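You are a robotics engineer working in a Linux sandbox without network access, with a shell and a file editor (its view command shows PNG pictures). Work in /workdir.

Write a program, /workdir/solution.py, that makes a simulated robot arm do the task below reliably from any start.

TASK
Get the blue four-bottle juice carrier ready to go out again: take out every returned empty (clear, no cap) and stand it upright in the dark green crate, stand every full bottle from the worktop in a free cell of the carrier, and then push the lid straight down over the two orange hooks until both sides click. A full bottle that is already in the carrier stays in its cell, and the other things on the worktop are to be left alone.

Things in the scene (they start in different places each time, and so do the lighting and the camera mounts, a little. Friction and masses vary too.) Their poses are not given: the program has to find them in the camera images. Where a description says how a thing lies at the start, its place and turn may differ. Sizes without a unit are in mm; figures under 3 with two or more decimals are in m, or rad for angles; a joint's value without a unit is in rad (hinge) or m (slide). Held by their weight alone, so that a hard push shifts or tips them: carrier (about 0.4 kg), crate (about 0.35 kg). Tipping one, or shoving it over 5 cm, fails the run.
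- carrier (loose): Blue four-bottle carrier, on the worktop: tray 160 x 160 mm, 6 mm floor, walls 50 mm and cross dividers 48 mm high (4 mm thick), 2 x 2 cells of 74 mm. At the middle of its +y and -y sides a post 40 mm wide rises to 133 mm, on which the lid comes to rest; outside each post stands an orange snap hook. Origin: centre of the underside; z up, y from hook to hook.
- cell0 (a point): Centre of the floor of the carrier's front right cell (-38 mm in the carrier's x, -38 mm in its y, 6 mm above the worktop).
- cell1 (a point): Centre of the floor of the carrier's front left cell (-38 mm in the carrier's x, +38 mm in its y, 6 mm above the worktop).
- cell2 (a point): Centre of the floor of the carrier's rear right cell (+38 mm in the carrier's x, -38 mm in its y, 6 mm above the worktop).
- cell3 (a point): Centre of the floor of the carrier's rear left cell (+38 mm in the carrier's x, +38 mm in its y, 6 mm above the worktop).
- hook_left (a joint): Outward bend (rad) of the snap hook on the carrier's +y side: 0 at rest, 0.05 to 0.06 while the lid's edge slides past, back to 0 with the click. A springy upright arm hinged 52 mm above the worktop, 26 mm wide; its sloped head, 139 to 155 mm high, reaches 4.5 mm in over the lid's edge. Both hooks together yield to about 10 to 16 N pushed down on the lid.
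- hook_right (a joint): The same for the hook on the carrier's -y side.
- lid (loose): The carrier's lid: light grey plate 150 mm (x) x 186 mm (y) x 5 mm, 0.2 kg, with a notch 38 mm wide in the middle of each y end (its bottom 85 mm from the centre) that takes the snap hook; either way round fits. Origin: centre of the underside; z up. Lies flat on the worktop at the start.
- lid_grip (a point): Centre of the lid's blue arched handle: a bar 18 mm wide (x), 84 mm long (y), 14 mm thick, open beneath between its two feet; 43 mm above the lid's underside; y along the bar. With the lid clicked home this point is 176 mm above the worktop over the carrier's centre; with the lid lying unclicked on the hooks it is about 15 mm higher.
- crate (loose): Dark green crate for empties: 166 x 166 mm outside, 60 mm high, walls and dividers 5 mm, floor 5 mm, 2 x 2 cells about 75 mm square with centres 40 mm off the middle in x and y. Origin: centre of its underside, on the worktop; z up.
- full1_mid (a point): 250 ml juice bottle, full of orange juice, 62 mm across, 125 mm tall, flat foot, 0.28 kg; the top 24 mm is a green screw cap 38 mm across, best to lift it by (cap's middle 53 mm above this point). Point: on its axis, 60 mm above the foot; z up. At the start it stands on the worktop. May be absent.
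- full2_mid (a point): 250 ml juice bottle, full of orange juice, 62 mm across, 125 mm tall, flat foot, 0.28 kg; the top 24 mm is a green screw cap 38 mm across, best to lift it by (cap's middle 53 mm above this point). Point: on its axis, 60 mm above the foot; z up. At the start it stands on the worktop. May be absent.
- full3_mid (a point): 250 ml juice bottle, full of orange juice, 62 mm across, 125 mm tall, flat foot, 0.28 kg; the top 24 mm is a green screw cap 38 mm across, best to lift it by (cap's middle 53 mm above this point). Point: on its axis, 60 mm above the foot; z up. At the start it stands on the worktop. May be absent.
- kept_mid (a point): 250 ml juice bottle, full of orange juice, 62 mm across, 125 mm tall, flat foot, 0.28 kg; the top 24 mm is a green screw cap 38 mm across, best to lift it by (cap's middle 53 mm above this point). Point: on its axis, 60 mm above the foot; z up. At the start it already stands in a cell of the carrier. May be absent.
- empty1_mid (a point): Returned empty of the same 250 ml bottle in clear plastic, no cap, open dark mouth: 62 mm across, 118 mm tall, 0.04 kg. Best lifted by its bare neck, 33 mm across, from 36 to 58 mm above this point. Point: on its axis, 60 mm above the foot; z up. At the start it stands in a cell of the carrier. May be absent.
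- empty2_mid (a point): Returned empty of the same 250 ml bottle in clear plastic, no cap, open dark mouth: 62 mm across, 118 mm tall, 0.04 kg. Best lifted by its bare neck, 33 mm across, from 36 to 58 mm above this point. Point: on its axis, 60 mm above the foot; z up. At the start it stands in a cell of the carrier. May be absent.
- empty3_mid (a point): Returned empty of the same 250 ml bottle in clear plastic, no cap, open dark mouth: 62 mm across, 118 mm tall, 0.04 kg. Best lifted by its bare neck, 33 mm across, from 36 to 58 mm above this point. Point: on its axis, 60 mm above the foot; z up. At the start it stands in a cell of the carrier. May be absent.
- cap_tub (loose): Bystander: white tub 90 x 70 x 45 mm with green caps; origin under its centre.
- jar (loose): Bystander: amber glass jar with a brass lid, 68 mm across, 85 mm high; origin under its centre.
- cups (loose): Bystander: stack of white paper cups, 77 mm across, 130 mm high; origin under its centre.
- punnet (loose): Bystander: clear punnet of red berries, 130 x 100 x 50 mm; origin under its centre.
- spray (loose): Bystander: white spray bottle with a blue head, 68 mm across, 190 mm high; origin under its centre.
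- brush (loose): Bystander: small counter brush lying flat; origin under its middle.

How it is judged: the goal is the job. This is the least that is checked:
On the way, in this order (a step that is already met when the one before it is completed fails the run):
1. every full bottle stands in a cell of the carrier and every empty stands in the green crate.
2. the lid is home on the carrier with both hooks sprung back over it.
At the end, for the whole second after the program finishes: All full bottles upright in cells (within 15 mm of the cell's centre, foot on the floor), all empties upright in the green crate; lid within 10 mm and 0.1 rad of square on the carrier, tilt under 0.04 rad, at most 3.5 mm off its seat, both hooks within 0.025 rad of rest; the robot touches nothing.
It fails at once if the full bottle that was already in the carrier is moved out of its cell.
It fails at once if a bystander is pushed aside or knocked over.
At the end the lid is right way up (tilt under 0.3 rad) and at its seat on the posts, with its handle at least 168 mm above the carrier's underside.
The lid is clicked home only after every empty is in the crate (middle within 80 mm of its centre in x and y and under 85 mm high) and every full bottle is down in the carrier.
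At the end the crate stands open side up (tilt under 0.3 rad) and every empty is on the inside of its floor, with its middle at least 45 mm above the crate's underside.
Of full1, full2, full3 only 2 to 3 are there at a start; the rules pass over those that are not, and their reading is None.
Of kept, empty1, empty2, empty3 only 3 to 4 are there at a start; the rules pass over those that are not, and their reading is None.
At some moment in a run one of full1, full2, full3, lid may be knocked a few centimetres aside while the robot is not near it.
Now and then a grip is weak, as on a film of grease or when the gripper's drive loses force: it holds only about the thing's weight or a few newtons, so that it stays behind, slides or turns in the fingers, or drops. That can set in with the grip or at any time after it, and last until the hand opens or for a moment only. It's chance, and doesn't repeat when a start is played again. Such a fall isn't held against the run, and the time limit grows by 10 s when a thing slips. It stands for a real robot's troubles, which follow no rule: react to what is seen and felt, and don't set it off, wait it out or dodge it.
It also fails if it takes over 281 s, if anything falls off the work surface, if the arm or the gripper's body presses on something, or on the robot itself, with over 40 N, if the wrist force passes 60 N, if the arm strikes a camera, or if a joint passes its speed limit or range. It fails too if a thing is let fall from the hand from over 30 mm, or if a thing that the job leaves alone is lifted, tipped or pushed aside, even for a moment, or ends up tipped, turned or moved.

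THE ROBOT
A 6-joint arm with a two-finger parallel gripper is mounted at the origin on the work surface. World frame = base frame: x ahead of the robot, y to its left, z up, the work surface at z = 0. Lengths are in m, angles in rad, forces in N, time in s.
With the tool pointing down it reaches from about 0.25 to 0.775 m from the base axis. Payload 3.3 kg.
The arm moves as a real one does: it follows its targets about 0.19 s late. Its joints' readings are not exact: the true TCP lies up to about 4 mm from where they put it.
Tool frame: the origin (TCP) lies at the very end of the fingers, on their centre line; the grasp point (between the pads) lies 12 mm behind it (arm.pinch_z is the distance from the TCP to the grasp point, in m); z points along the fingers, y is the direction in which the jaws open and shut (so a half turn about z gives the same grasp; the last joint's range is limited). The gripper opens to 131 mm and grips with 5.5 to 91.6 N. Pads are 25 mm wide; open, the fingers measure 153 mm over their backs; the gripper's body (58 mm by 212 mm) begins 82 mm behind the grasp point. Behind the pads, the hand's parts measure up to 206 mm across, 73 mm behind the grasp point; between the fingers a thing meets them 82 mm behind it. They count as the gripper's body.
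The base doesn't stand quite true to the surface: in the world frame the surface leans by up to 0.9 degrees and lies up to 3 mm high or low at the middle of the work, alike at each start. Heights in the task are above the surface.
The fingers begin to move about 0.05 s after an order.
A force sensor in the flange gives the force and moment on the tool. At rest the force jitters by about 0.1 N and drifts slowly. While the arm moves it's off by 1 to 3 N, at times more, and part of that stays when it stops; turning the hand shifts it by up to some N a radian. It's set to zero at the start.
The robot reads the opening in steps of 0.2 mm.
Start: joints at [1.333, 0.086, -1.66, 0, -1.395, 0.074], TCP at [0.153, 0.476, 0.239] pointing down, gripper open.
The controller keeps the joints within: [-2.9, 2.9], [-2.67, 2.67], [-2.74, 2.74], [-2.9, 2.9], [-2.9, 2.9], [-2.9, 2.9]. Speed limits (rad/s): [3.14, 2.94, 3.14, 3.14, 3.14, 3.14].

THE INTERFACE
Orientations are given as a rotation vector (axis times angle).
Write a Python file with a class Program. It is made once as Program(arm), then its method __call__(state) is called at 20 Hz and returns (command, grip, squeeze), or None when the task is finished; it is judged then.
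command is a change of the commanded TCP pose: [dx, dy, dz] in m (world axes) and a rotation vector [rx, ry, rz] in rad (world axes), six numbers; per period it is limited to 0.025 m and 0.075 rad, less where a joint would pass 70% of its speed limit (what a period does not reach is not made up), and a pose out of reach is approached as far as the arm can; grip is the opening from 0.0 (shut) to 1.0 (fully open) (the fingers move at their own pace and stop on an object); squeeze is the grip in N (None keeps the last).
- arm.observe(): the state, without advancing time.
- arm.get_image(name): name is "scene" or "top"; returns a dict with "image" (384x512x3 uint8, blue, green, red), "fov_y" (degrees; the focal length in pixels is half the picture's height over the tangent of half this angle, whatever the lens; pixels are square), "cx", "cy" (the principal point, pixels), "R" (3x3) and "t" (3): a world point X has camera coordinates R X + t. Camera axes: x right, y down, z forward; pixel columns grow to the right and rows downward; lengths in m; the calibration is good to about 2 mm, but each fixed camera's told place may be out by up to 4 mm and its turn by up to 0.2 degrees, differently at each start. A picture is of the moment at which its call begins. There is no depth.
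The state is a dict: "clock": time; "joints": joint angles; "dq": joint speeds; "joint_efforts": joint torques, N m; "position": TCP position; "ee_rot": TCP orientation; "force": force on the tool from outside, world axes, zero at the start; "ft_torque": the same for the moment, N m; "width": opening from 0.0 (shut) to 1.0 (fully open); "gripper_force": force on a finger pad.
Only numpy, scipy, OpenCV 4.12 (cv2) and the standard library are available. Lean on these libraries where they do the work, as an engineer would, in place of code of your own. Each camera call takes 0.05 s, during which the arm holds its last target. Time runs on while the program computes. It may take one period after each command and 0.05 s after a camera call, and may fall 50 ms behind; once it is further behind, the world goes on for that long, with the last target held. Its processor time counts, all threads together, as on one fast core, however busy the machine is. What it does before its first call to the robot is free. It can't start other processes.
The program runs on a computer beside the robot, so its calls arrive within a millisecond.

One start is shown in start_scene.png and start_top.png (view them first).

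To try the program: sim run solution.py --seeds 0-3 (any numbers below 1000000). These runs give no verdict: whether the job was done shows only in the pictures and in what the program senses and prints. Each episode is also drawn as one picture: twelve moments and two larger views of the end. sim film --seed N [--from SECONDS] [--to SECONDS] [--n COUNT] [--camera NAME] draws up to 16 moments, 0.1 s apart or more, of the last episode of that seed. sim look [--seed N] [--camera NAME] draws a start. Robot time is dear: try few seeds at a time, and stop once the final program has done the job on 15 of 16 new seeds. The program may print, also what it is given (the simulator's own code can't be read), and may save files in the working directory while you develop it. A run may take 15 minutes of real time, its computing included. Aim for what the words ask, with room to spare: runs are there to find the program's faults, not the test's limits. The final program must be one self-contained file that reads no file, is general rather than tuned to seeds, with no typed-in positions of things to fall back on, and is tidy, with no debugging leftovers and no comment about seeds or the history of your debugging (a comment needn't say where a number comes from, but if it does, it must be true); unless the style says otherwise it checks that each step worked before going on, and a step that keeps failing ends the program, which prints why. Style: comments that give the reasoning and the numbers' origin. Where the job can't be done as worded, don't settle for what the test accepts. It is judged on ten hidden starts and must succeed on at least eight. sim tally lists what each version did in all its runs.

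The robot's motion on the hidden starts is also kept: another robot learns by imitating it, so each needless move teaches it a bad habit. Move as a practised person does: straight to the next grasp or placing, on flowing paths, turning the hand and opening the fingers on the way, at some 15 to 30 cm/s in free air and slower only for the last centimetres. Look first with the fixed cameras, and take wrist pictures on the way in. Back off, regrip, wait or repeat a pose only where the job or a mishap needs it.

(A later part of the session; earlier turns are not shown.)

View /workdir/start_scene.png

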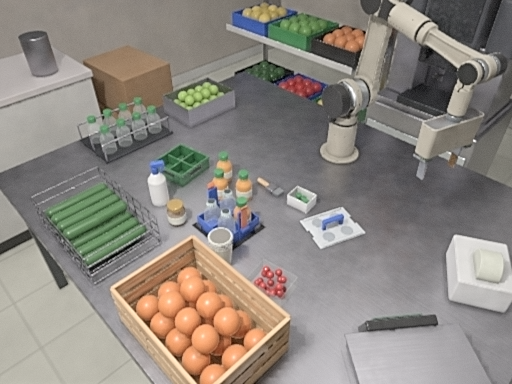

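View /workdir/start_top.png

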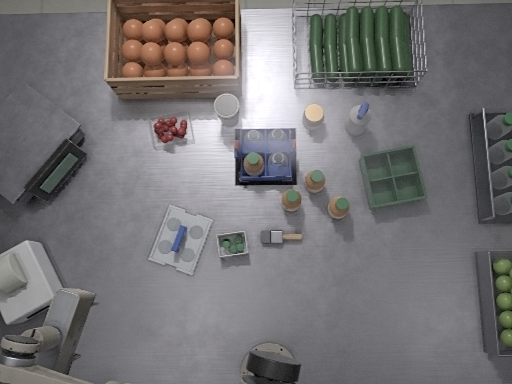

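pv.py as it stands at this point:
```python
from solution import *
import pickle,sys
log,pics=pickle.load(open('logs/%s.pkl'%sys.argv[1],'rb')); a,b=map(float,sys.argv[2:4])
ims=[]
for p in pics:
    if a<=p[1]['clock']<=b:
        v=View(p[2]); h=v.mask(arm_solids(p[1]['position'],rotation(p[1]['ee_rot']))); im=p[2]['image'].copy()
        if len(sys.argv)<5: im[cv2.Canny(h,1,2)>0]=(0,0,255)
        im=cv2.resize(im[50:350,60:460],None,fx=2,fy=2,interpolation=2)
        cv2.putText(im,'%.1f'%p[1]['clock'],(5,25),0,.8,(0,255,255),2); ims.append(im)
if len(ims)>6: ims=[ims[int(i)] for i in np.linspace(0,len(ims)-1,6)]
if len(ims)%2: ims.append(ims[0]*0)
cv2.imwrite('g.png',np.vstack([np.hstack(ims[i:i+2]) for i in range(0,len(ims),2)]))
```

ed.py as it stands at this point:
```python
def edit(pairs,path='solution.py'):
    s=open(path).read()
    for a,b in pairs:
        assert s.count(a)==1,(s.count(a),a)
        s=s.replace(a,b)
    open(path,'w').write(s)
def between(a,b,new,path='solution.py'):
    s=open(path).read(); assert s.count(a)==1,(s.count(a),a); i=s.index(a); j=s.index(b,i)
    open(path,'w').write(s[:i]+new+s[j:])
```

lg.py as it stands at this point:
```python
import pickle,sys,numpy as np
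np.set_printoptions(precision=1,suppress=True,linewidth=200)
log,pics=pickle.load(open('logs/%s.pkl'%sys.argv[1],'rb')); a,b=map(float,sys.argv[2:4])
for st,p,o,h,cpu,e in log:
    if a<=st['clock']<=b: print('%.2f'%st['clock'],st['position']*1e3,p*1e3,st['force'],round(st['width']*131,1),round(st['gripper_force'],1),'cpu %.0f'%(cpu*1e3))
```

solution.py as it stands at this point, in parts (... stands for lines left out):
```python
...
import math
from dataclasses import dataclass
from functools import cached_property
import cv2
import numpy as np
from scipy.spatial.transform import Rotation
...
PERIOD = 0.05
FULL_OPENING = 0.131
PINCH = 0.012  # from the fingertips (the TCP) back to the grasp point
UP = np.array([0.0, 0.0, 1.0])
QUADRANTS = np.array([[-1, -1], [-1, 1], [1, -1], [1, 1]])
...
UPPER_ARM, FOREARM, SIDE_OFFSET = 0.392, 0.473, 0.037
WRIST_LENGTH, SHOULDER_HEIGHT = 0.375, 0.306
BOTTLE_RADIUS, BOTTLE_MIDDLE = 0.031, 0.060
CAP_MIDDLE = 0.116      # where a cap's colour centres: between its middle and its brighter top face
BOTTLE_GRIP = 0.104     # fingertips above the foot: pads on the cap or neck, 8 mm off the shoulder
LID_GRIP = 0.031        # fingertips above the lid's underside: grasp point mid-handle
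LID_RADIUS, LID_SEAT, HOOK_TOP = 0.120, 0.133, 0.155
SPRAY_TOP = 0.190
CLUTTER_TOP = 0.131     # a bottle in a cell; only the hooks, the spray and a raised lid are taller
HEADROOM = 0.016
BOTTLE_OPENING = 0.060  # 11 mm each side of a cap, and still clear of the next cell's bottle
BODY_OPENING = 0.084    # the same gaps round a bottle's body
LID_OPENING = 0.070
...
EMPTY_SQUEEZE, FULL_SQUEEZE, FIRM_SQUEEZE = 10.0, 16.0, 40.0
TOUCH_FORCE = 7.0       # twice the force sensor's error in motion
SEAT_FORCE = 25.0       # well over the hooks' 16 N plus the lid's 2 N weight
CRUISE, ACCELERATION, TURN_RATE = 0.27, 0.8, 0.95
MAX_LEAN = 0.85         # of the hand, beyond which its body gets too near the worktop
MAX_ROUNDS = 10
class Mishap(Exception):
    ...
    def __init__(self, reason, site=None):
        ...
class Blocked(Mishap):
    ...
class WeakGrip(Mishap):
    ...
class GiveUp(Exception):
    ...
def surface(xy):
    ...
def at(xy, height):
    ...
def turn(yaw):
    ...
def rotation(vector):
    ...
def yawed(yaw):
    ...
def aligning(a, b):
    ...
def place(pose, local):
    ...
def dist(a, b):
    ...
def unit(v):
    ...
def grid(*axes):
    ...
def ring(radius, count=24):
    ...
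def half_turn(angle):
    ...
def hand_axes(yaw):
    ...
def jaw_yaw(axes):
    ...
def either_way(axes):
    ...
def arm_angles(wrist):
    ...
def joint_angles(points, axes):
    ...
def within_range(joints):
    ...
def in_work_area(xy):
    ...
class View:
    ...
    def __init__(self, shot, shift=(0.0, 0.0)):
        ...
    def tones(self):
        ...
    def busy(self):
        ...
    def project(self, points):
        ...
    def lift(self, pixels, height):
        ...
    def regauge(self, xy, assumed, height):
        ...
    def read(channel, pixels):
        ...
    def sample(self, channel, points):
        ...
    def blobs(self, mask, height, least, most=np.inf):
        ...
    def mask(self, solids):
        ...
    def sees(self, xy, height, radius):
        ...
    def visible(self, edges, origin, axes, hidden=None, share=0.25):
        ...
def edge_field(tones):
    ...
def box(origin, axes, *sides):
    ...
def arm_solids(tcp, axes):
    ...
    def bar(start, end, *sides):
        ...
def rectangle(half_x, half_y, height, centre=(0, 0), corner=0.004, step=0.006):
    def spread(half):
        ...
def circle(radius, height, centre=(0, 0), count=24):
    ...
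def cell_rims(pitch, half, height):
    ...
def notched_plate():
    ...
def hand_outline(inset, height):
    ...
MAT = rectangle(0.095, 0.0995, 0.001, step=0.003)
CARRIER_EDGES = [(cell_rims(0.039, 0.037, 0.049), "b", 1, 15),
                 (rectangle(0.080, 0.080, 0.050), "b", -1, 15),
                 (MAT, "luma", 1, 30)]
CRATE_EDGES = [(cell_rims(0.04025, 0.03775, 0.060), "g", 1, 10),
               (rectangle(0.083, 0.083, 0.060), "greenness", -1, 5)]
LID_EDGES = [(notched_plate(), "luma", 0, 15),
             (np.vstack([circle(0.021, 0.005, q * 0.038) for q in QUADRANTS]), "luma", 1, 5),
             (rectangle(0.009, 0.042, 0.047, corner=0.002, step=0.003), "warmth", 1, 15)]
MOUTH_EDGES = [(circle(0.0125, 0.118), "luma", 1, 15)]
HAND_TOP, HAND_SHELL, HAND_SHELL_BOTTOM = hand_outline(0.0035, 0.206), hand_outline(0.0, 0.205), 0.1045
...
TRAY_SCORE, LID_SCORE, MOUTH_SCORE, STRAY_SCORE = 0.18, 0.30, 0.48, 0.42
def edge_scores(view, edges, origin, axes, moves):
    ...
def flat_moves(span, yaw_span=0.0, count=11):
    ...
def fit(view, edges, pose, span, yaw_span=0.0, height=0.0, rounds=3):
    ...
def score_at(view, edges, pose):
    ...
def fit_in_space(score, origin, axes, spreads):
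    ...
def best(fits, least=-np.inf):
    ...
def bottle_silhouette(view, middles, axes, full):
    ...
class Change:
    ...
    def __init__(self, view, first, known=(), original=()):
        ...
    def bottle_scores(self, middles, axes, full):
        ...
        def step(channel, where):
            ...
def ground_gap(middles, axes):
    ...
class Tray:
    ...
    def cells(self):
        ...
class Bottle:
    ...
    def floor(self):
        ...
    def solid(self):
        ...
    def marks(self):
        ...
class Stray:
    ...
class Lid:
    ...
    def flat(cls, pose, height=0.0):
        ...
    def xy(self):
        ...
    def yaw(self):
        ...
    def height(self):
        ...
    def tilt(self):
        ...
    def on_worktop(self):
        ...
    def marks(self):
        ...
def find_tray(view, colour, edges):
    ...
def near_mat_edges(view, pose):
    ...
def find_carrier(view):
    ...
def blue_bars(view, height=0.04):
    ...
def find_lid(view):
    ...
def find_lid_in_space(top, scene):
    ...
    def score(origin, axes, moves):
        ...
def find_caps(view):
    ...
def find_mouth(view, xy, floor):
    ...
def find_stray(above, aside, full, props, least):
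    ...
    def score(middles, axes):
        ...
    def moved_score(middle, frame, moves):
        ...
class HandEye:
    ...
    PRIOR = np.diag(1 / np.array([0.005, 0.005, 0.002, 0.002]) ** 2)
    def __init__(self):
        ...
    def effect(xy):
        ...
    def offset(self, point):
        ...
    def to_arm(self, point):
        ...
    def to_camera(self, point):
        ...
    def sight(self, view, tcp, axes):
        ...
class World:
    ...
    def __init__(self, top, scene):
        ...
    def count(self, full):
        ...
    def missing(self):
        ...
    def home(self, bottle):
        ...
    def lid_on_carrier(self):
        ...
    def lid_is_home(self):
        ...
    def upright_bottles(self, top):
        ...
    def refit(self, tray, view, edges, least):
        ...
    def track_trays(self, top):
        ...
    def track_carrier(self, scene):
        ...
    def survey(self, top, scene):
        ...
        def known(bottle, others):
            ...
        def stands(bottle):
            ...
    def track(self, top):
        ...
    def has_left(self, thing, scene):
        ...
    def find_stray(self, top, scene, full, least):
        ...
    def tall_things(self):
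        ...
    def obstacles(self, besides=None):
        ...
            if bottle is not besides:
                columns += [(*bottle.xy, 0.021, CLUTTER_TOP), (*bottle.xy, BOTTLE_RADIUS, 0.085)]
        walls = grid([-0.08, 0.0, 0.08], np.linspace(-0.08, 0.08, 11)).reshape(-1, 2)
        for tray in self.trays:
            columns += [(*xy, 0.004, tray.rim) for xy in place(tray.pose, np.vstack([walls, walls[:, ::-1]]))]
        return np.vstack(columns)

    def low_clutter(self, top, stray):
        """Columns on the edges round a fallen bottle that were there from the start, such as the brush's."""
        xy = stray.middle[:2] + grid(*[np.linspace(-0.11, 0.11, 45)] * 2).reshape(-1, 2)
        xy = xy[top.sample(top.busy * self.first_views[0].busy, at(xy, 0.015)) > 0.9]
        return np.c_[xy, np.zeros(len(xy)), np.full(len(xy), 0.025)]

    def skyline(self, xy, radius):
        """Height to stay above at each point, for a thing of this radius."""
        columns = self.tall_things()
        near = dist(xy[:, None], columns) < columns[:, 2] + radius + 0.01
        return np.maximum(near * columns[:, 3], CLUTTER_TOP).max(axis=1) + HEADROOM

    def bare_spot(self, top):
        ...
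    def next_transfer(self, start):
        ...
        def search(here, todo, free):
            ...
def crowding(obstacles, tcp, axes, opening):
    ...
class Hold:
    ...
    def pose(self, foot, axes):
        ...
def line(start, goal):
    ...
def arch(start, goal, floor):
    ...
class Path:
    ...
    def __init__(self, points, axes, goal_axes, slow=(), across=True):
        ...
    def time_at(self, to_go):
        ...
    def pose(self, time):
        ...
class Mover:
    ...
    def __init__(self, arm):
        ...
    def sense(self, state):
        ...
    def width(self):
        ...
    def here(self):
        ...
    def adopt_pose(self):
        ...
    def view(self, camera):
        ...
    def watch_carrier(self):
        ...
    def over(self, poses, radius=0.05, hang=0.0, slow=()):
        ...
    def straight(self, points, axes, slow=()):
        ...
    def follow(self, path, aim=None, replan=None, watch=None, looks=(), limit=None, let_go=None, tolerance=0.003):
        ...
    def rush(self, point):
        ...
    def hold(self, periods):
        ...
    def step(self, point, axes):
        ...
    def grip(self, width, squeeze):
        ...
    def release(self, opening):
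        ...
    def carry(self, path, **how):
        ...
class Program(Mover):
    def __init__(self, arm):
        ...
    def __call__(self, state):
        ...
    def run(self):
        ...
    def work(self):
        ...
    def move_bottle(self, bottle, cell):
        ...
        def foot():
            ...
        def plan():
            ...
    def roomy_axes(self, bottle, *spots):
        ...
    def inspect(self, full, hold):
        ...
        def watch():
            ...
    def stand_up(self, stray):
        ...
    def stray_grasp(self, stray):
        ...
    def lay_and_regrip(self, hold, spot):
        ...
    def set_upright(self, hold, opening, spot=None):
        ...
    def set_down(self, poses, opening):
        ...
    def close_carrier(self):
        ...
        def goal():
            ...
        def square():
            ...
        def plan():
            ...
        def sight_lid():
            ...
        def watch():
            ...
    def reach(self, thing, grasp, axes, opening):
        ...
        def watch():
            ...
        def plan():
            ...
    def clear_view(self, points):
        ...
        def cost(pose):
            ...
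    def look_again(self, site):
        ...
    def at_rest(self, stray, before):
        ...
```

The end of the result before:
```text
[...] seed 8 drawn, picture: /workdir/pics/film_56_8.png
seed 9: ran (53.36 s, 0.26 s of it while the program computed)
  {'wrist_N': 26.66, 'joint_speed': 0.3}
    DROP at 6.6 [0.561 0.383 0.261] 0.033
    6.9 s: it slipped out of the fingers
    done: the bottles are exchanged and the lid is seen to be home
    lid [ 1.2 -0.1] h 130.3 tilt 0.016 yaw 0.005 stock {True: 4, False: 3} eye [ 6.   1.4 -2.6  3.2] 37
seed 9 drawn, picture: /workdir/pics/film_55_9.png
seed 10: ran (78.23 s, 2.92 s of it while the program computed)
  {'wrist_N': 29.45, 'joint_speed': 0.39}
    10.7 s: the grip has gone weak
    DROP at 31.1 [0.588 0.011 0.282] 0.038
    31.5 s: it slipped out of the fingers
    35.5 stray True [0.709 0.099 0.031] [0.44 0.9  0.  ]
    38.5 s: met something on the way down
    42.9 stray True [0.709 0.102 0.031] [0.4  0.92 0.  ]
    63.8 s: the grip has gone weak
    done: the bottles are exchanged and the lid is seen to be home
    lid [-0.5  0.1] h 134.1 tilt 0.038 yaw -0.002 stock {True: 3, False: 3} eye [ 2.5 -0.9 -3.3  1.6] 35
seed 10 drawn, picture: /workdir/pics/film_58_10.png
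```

```bash
cd /workdir && python pv.py r1 38 43 n; cp g.png g2.png; python pv.py r10 32 44 n; cp g.png g3.png; python lg.py r1 40.4 41.6; python lg.py r10 37.6 39
```

View /workdir/g2.png

View /workdir/g3.png

```text
40.42 [673.6 -28.1 197.7] [689.  -54.1 167.7] [-1.3 -0.2  1.7] 60.0 0.0 cpu 1
40.47 [676.2 -33.8 193.6] [690.3 -56.5 151.8] [-2.6 -0.7  1.1] 60.0 0.0 cpu 0
40.52 [679.5 -39.5 188.1] [690.4 -56.5 137.3] [-2.6 -0.3 -0.2] 60.0 0.0 cpu 14
40.62 [686.5 -49.  172.3] [690.4 -56.5 129.6] [-2.5 -1.9 -1.3] 60.0 0.0 cpu 0
40.67 [689.2 -52.  164.2] [690.4 -56.5 123.6] [-3.6 -2.7 -0.6] 60.0 0.0 cpu 0
40.72 [690.6 -53.8 155.2] [690.4 -56.5 118.5] [-2.4 -1.1 -1. ] 60.0 0.0 cpu 0
40.77 [690.8 -54.8 146. ] [690.4 -56.5 114. ] [-2.7  0.8 -0.3] 60.0 0.0 cpu 1
40.82 [690.4 -55.3 137.5] [690.4 -56.5 109.9] [-2.7 -0.9  0.4] 60.0 0.0 cpu 0
40.87 [690.1 -55.5 130.1] [690.4 -56.5 106.6] [-3.3 -0.6  0.5] 60.0 0.0 cpu 0
40.92 [689.9 -55.6 123.9] [690.4 -56.5 104.6] [-2.6 -0.3  0.2] 60.0 0.0 cpu 0
40.97 [690.1 -55.7 118.8] [690.4 -56.5 103.7] [-2.2 -0.4  0.5] 60.0 0.0 cpu 0
41.02 [690.2 -55.7 114.5] [690.4 -56.5 103.5] [-3.3 -0.1  0.4] 60.0 0.0 cpu 0
41.07 [690.3 -55.8 111.1] [690.4 -56.5 103.5] [-2.6  0.2  0.3] 60.0 0.0 cpu 0
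41.12 [690.6 -56.  109. ] [690.4 -56.5 109. ] [-2.7 -2.  12. ] 60.0 6.0 cpu 0
41.17 [691.2 -56.1 108.4] [690.4 -56.5 109.2] [-2.6 -1.8 12.5] 60.0 5.8 cpu 30
41.22 [691.5 -56.2 108.4] [690.4 -56.5 110.2] [-3.  -1.6 11.6] 60.0 5.1 cpu 1
41.27 [691.5 -56.2 108.4] [690.4 -56.5 112.3] [-3.3 -1.4 11.6] 60.0 5.0 cpu 0
41.32 [691.5 -56.2 108.4] [690.4 -56.5 116.3] [-3.3 -1.5 11.5] 60.0 5.0 cpu 0
41.37 [691.5 -56.2 108.4] [690.4 -56.5 122.2] [-3.3 -1.7 11.7] 60.0 5.0 cpu 0
41.42 [691.3 -56.2 108.4] [690.4 -56.5 130.2] [-3.2 -2.  10.3] 60.0 4.5 cpu 0
41.47 [690.2 -56.2 108.9] [690.4 -56.5 140.1] [-3.3 -2.2  2.6] 60.0 0.9 cpu 0
41.52 [688.9 -56.1 110.7] [690.3 -56.5 150.9] [-2.1 -1.1 -0.9] 60.0 0.0 cpu 0
41.57 [687.9 -56.1 115.1] [689.7 -57.7 161.9] [-3.6 -1.9 -0.5] 60.0 0.0 cpu 0
37.60 [680.7  81.1 156.2] [691.9  71.  108.7] [-0.2 -0.6  0.4] 84.1 0.0 cpu 0
37.65 [684.9  77.1 146.8] [691.9  71.   98.6] [ 0.2 -1.4  0.1] 84.1 0.0 cpu 1
37.70 [688.6  74.8 137.4] [691.9  71.   90.4] [1.3 0.  1.3] 84.1 0.0 cpu 0
37.75 [691.1  73.5 127.8] [691.9  71.   84.2] [0.9 0.4 0.1] 84.1 0.0 cpu 0
37.80 [692.2  72.7 118. ] [691.9  71.   79.7] [-1.9 -0.7  0.1] 84.1 0.0 cpu 0
37.85 [692.5  72.2 108.5] [691.9  71.   76.1] [ 0.3 -1.1  0.2] 84.1 0.0 cpu 1
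37.90 [692.4  71.9  99.9] [691.9  71.   73.1] [-0.1  0.2 -0.3] 84.1 0.5 cpu 1
37.95 [692.2  71.5  92.7] [691.9  71.   70.1] [-1.4  0.2  1.2] 84.1 1.0 cpu 0
38.00 [692.1  71.2  86.8] [691.9  71.   67.1] [-1.4 -1.4  0.9] 84.1 1.0 cpu 0
38.05 [692.1  71.2  82. ] [691.9  71.   64.1] [-2.9 -2.1  3. ] 84.1 1.2 cpu 0
38.10 [692.3  71.3  78. ] [691.9  71.   61.1] [-1.2 -1.1  1. ] 84.1 0.4 cpu 0
38.15 [692.4  71.3  74.3] [691.9  71.   58.2] [-1.6 -2.   3. ] 84.1 0.6 cpu 0
38.20 [692.4  71.4  71. ] [691.9  71.   55.6] [-1.3 -2.1  2.9] 84.1 1.1 cpu 0
38.25 [692.4  71.4  67.8] [691.9  71.   53.6] [-0.8 -2.1  2.2] 84.1 0.6 cpu 0
38.30 [692.4  71.4  64.7] [691.9  71.   52.1] [-1.9 -1.3  2.2] 84.1 1.2 cpu 0
38.35 [692.4  71.4  61.6] [691.9  71.   50.8] [-0.7 -0.8  2.8] 84.1 1.0 cpu 0
38.40 [692.2  71.3  58.8] [691.9  71.   49.6] [-0.7 -1.2  1.6] 84.1 0.4 cpu 0
38.45 [692.3  71.1  56.9] [691.9  71.   56.9] [-5.3 -1.9 21.3] 84.1 13.3 cpu 0
38.50 [692.9  70.4  56.6] [691.9  71.   57.1] [-6.7 -1.  21. ] 83.9 11.1 cpu 34
38.55 [693.2  70.3  56.6] [691.9  71.   58. ] [-7.2 -1.1 21.2] 83.9 11.8 cpu 0
38.60 [693.2  70.3  56.6] [691.9  71.   60.2] [-7.  -1.2 21.3] 83.9 12.0 cpu 0
38.65 [693.2  70.3  56.6] [691.9  71.   64.2] [-7.1 -1.4 21.4] 83.9 12.0 cpu 0
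38.70 [693.2  70.3  56.6] [691.9  71.   70.1] [-7.1 -1.5 20.9] 83.9 12.0 cpu 0
38.75 [693.   70.3  56.6] [691.9  71.   78.1] [-4.9 -0.2 14.8] 83.9 9.2 cpu 0
38.80 [692.1  70.1  57.1] [691.9  71.   88.1] [-1.   0.5  2.9] 84.1 3.3 cpu 0
38.85 [690.8  69.7  58.5] [691.9  71.   99.8] [-1.3  0.4 -0.8] 84.1 0.0 cpu 0
38.90 [689.4  69.5  62.5] [691.9  71.  112.4] [-0.5  0.1 -2.5] 84.1 0.0 cpu 0
38.95 [689.   69.7  69.7] [691.9  71.  125.1] [-1.7  1.4 -2.3] 84.1 0.0 cpu 0
39.00 [689.6  70.1  79.8] [691.3  71.9 137. ] [-0.5  0.7 -1.8] 84.1 0.0 cpu 0
```

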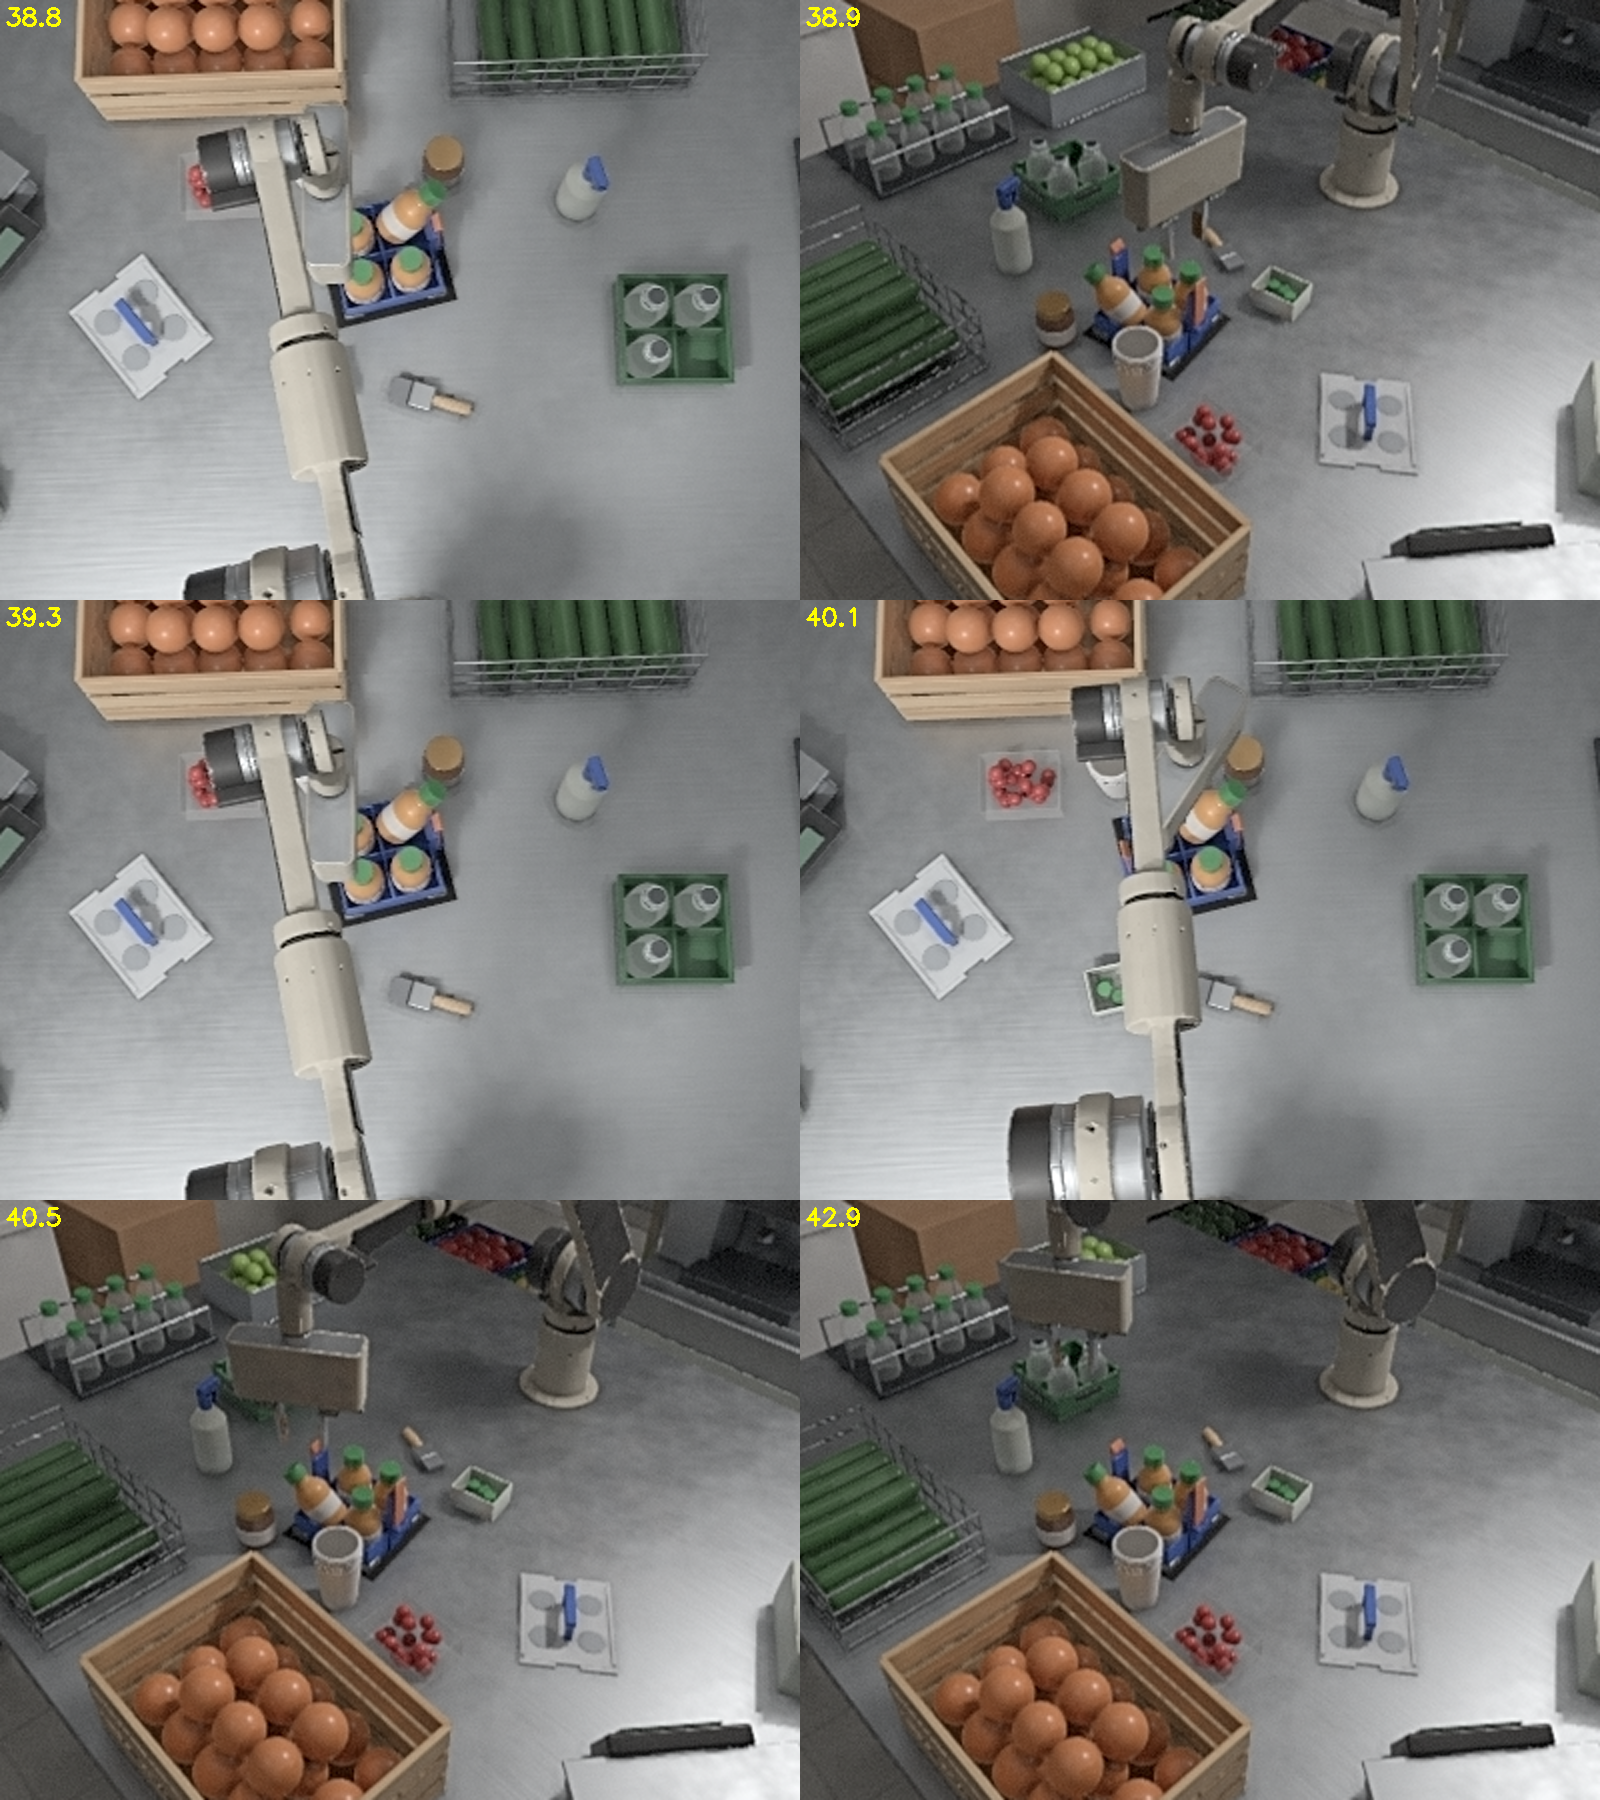

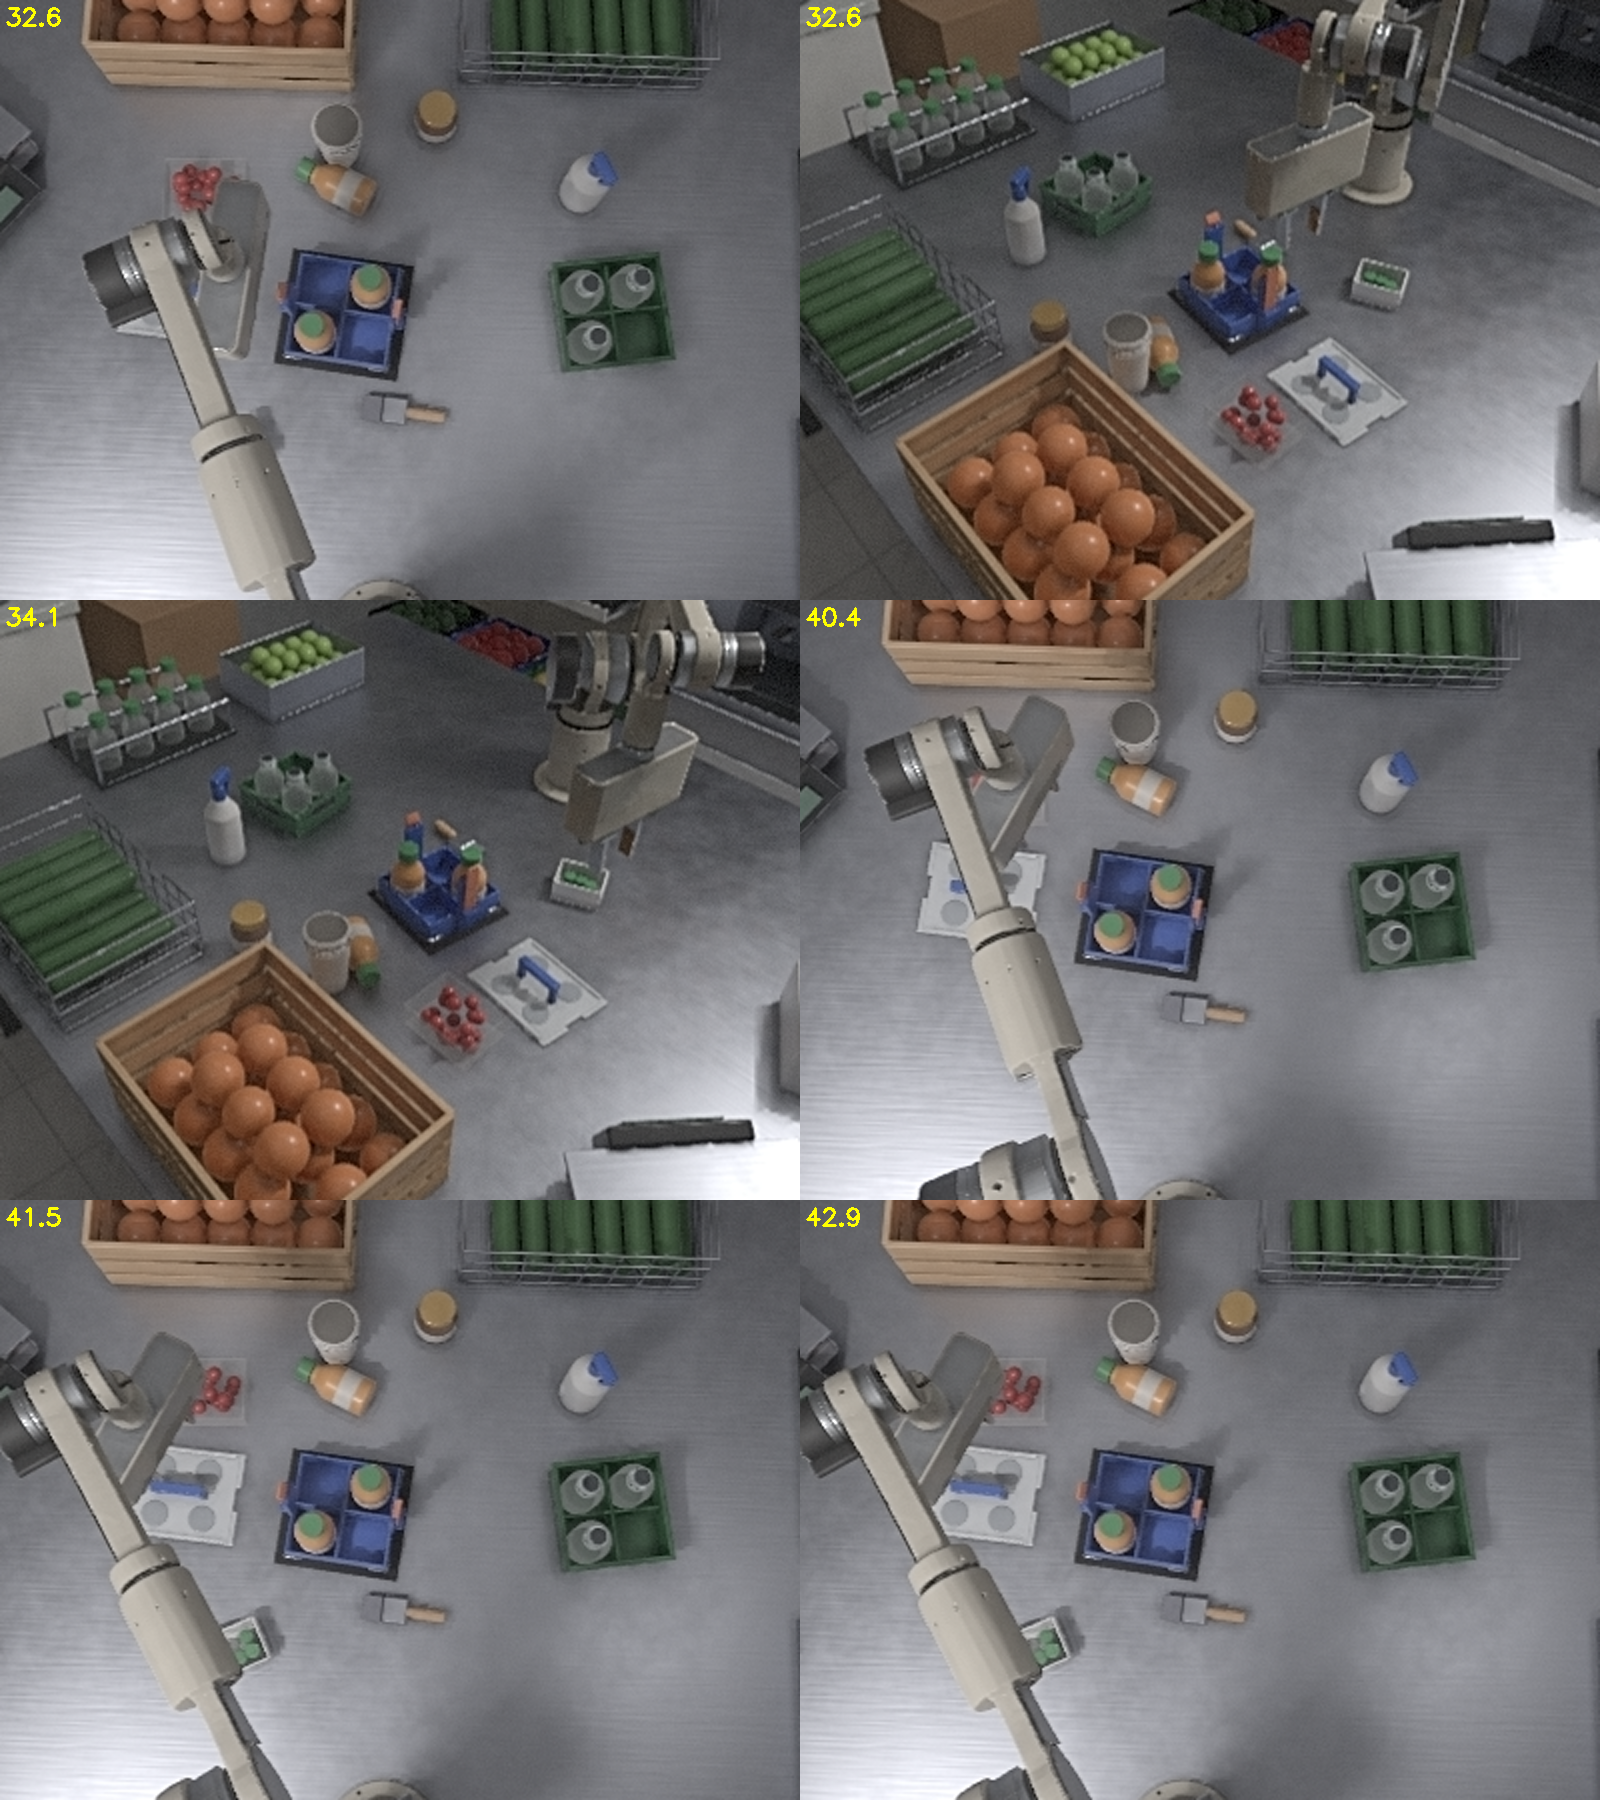

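```bash
cd /workdir && python - <<'E'
from ed import *
between('    def low_clutter(','    def skyline(','''    def bystanders(self, xy):
        """Columns round a point, as high as both first pictures show something other than worktop."""
        xy = xy[:2] + grid(*[np.linspace(-0.15, 0.15, 51)] * 2).reshape(-1, 2)
        heights = np.arange(0.01, CLUTTER_TOP + 0.01, 0.01)
        filled = np.ones((len(xy), len(heights)), bool)
        for view in self.first_views:
            outlines, _ = cv2.findContours(cv2.morphologyEx(np.uint8(view.busy), cv2.MORPH_CLOSE, np.ones((5, 5))),
                                           cv2.RETR_EXTERNAL, cv2.CHAIN_APPROX_SIMPLE)
            shapes = cv2.erode(cv2.drawContours(np.zeros_like(view.busy), outlines, -1, 1, cv2.FILLED), np.ones((3, 3)))
            if view is self.first_views[0]:
                shapes[cv2.dilate(view.mask(self.first_solids), np.ones((7, 7))) | view.hidden > 0] = 0
            filled &= np.transpose([view.sample(shapes, at(xy, z)) > 0.5 for z in heights])
        tops = np.cumprod(filled, axis=1).sum(axis=1) * 0.01
        return np.c_[xy, np.zeros(len(xy)), tops][tops > 0]

''')
E
cat > t23.py <<'E'
from solution import *
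import pickle,sys
def V(p,shift=(0,0)):
    v=View(p[2],shift); v.hidden=v.mask(arm_solids(p[1]['position'],rotation(p[1]['ee_rot']))); return v
rows=[]
for t in sys.argv[1:]:
    log,pics=pickle.load(open('logs/%s.pkl'%t,'rb')); w=World(V(pics[0]),V(pics[1])); top=w.first_views[0]
    c=np.vstack([w.bystanders(np.array([x,y])) for x in (.4,.7) for y in (-.3,0,.3)])
    im=cv2.resize(top.image,None,fx=3,fy=3); 
    for x,y,_,h in c: cv2.circle(im,tuple(((top.project(at([x,y],0))+.5)*3).astype(int)),2,tuple(map(int,cv2.applyColorMap(np.uint8([[h/.14*255]]),cv2.COLORMAP_JET)[0,0])),-1)
    rows.append(np.hstack([im[270:870,300:1300],cv2.resize(np.dstack([np.uint8(w.first_views[1].busy*255)]*3),(800,600))]))
cv2.imwrite('g.png',np.vstack(rows))
E
python t23.py r10 r0 r4
```

View /workdir/g.png

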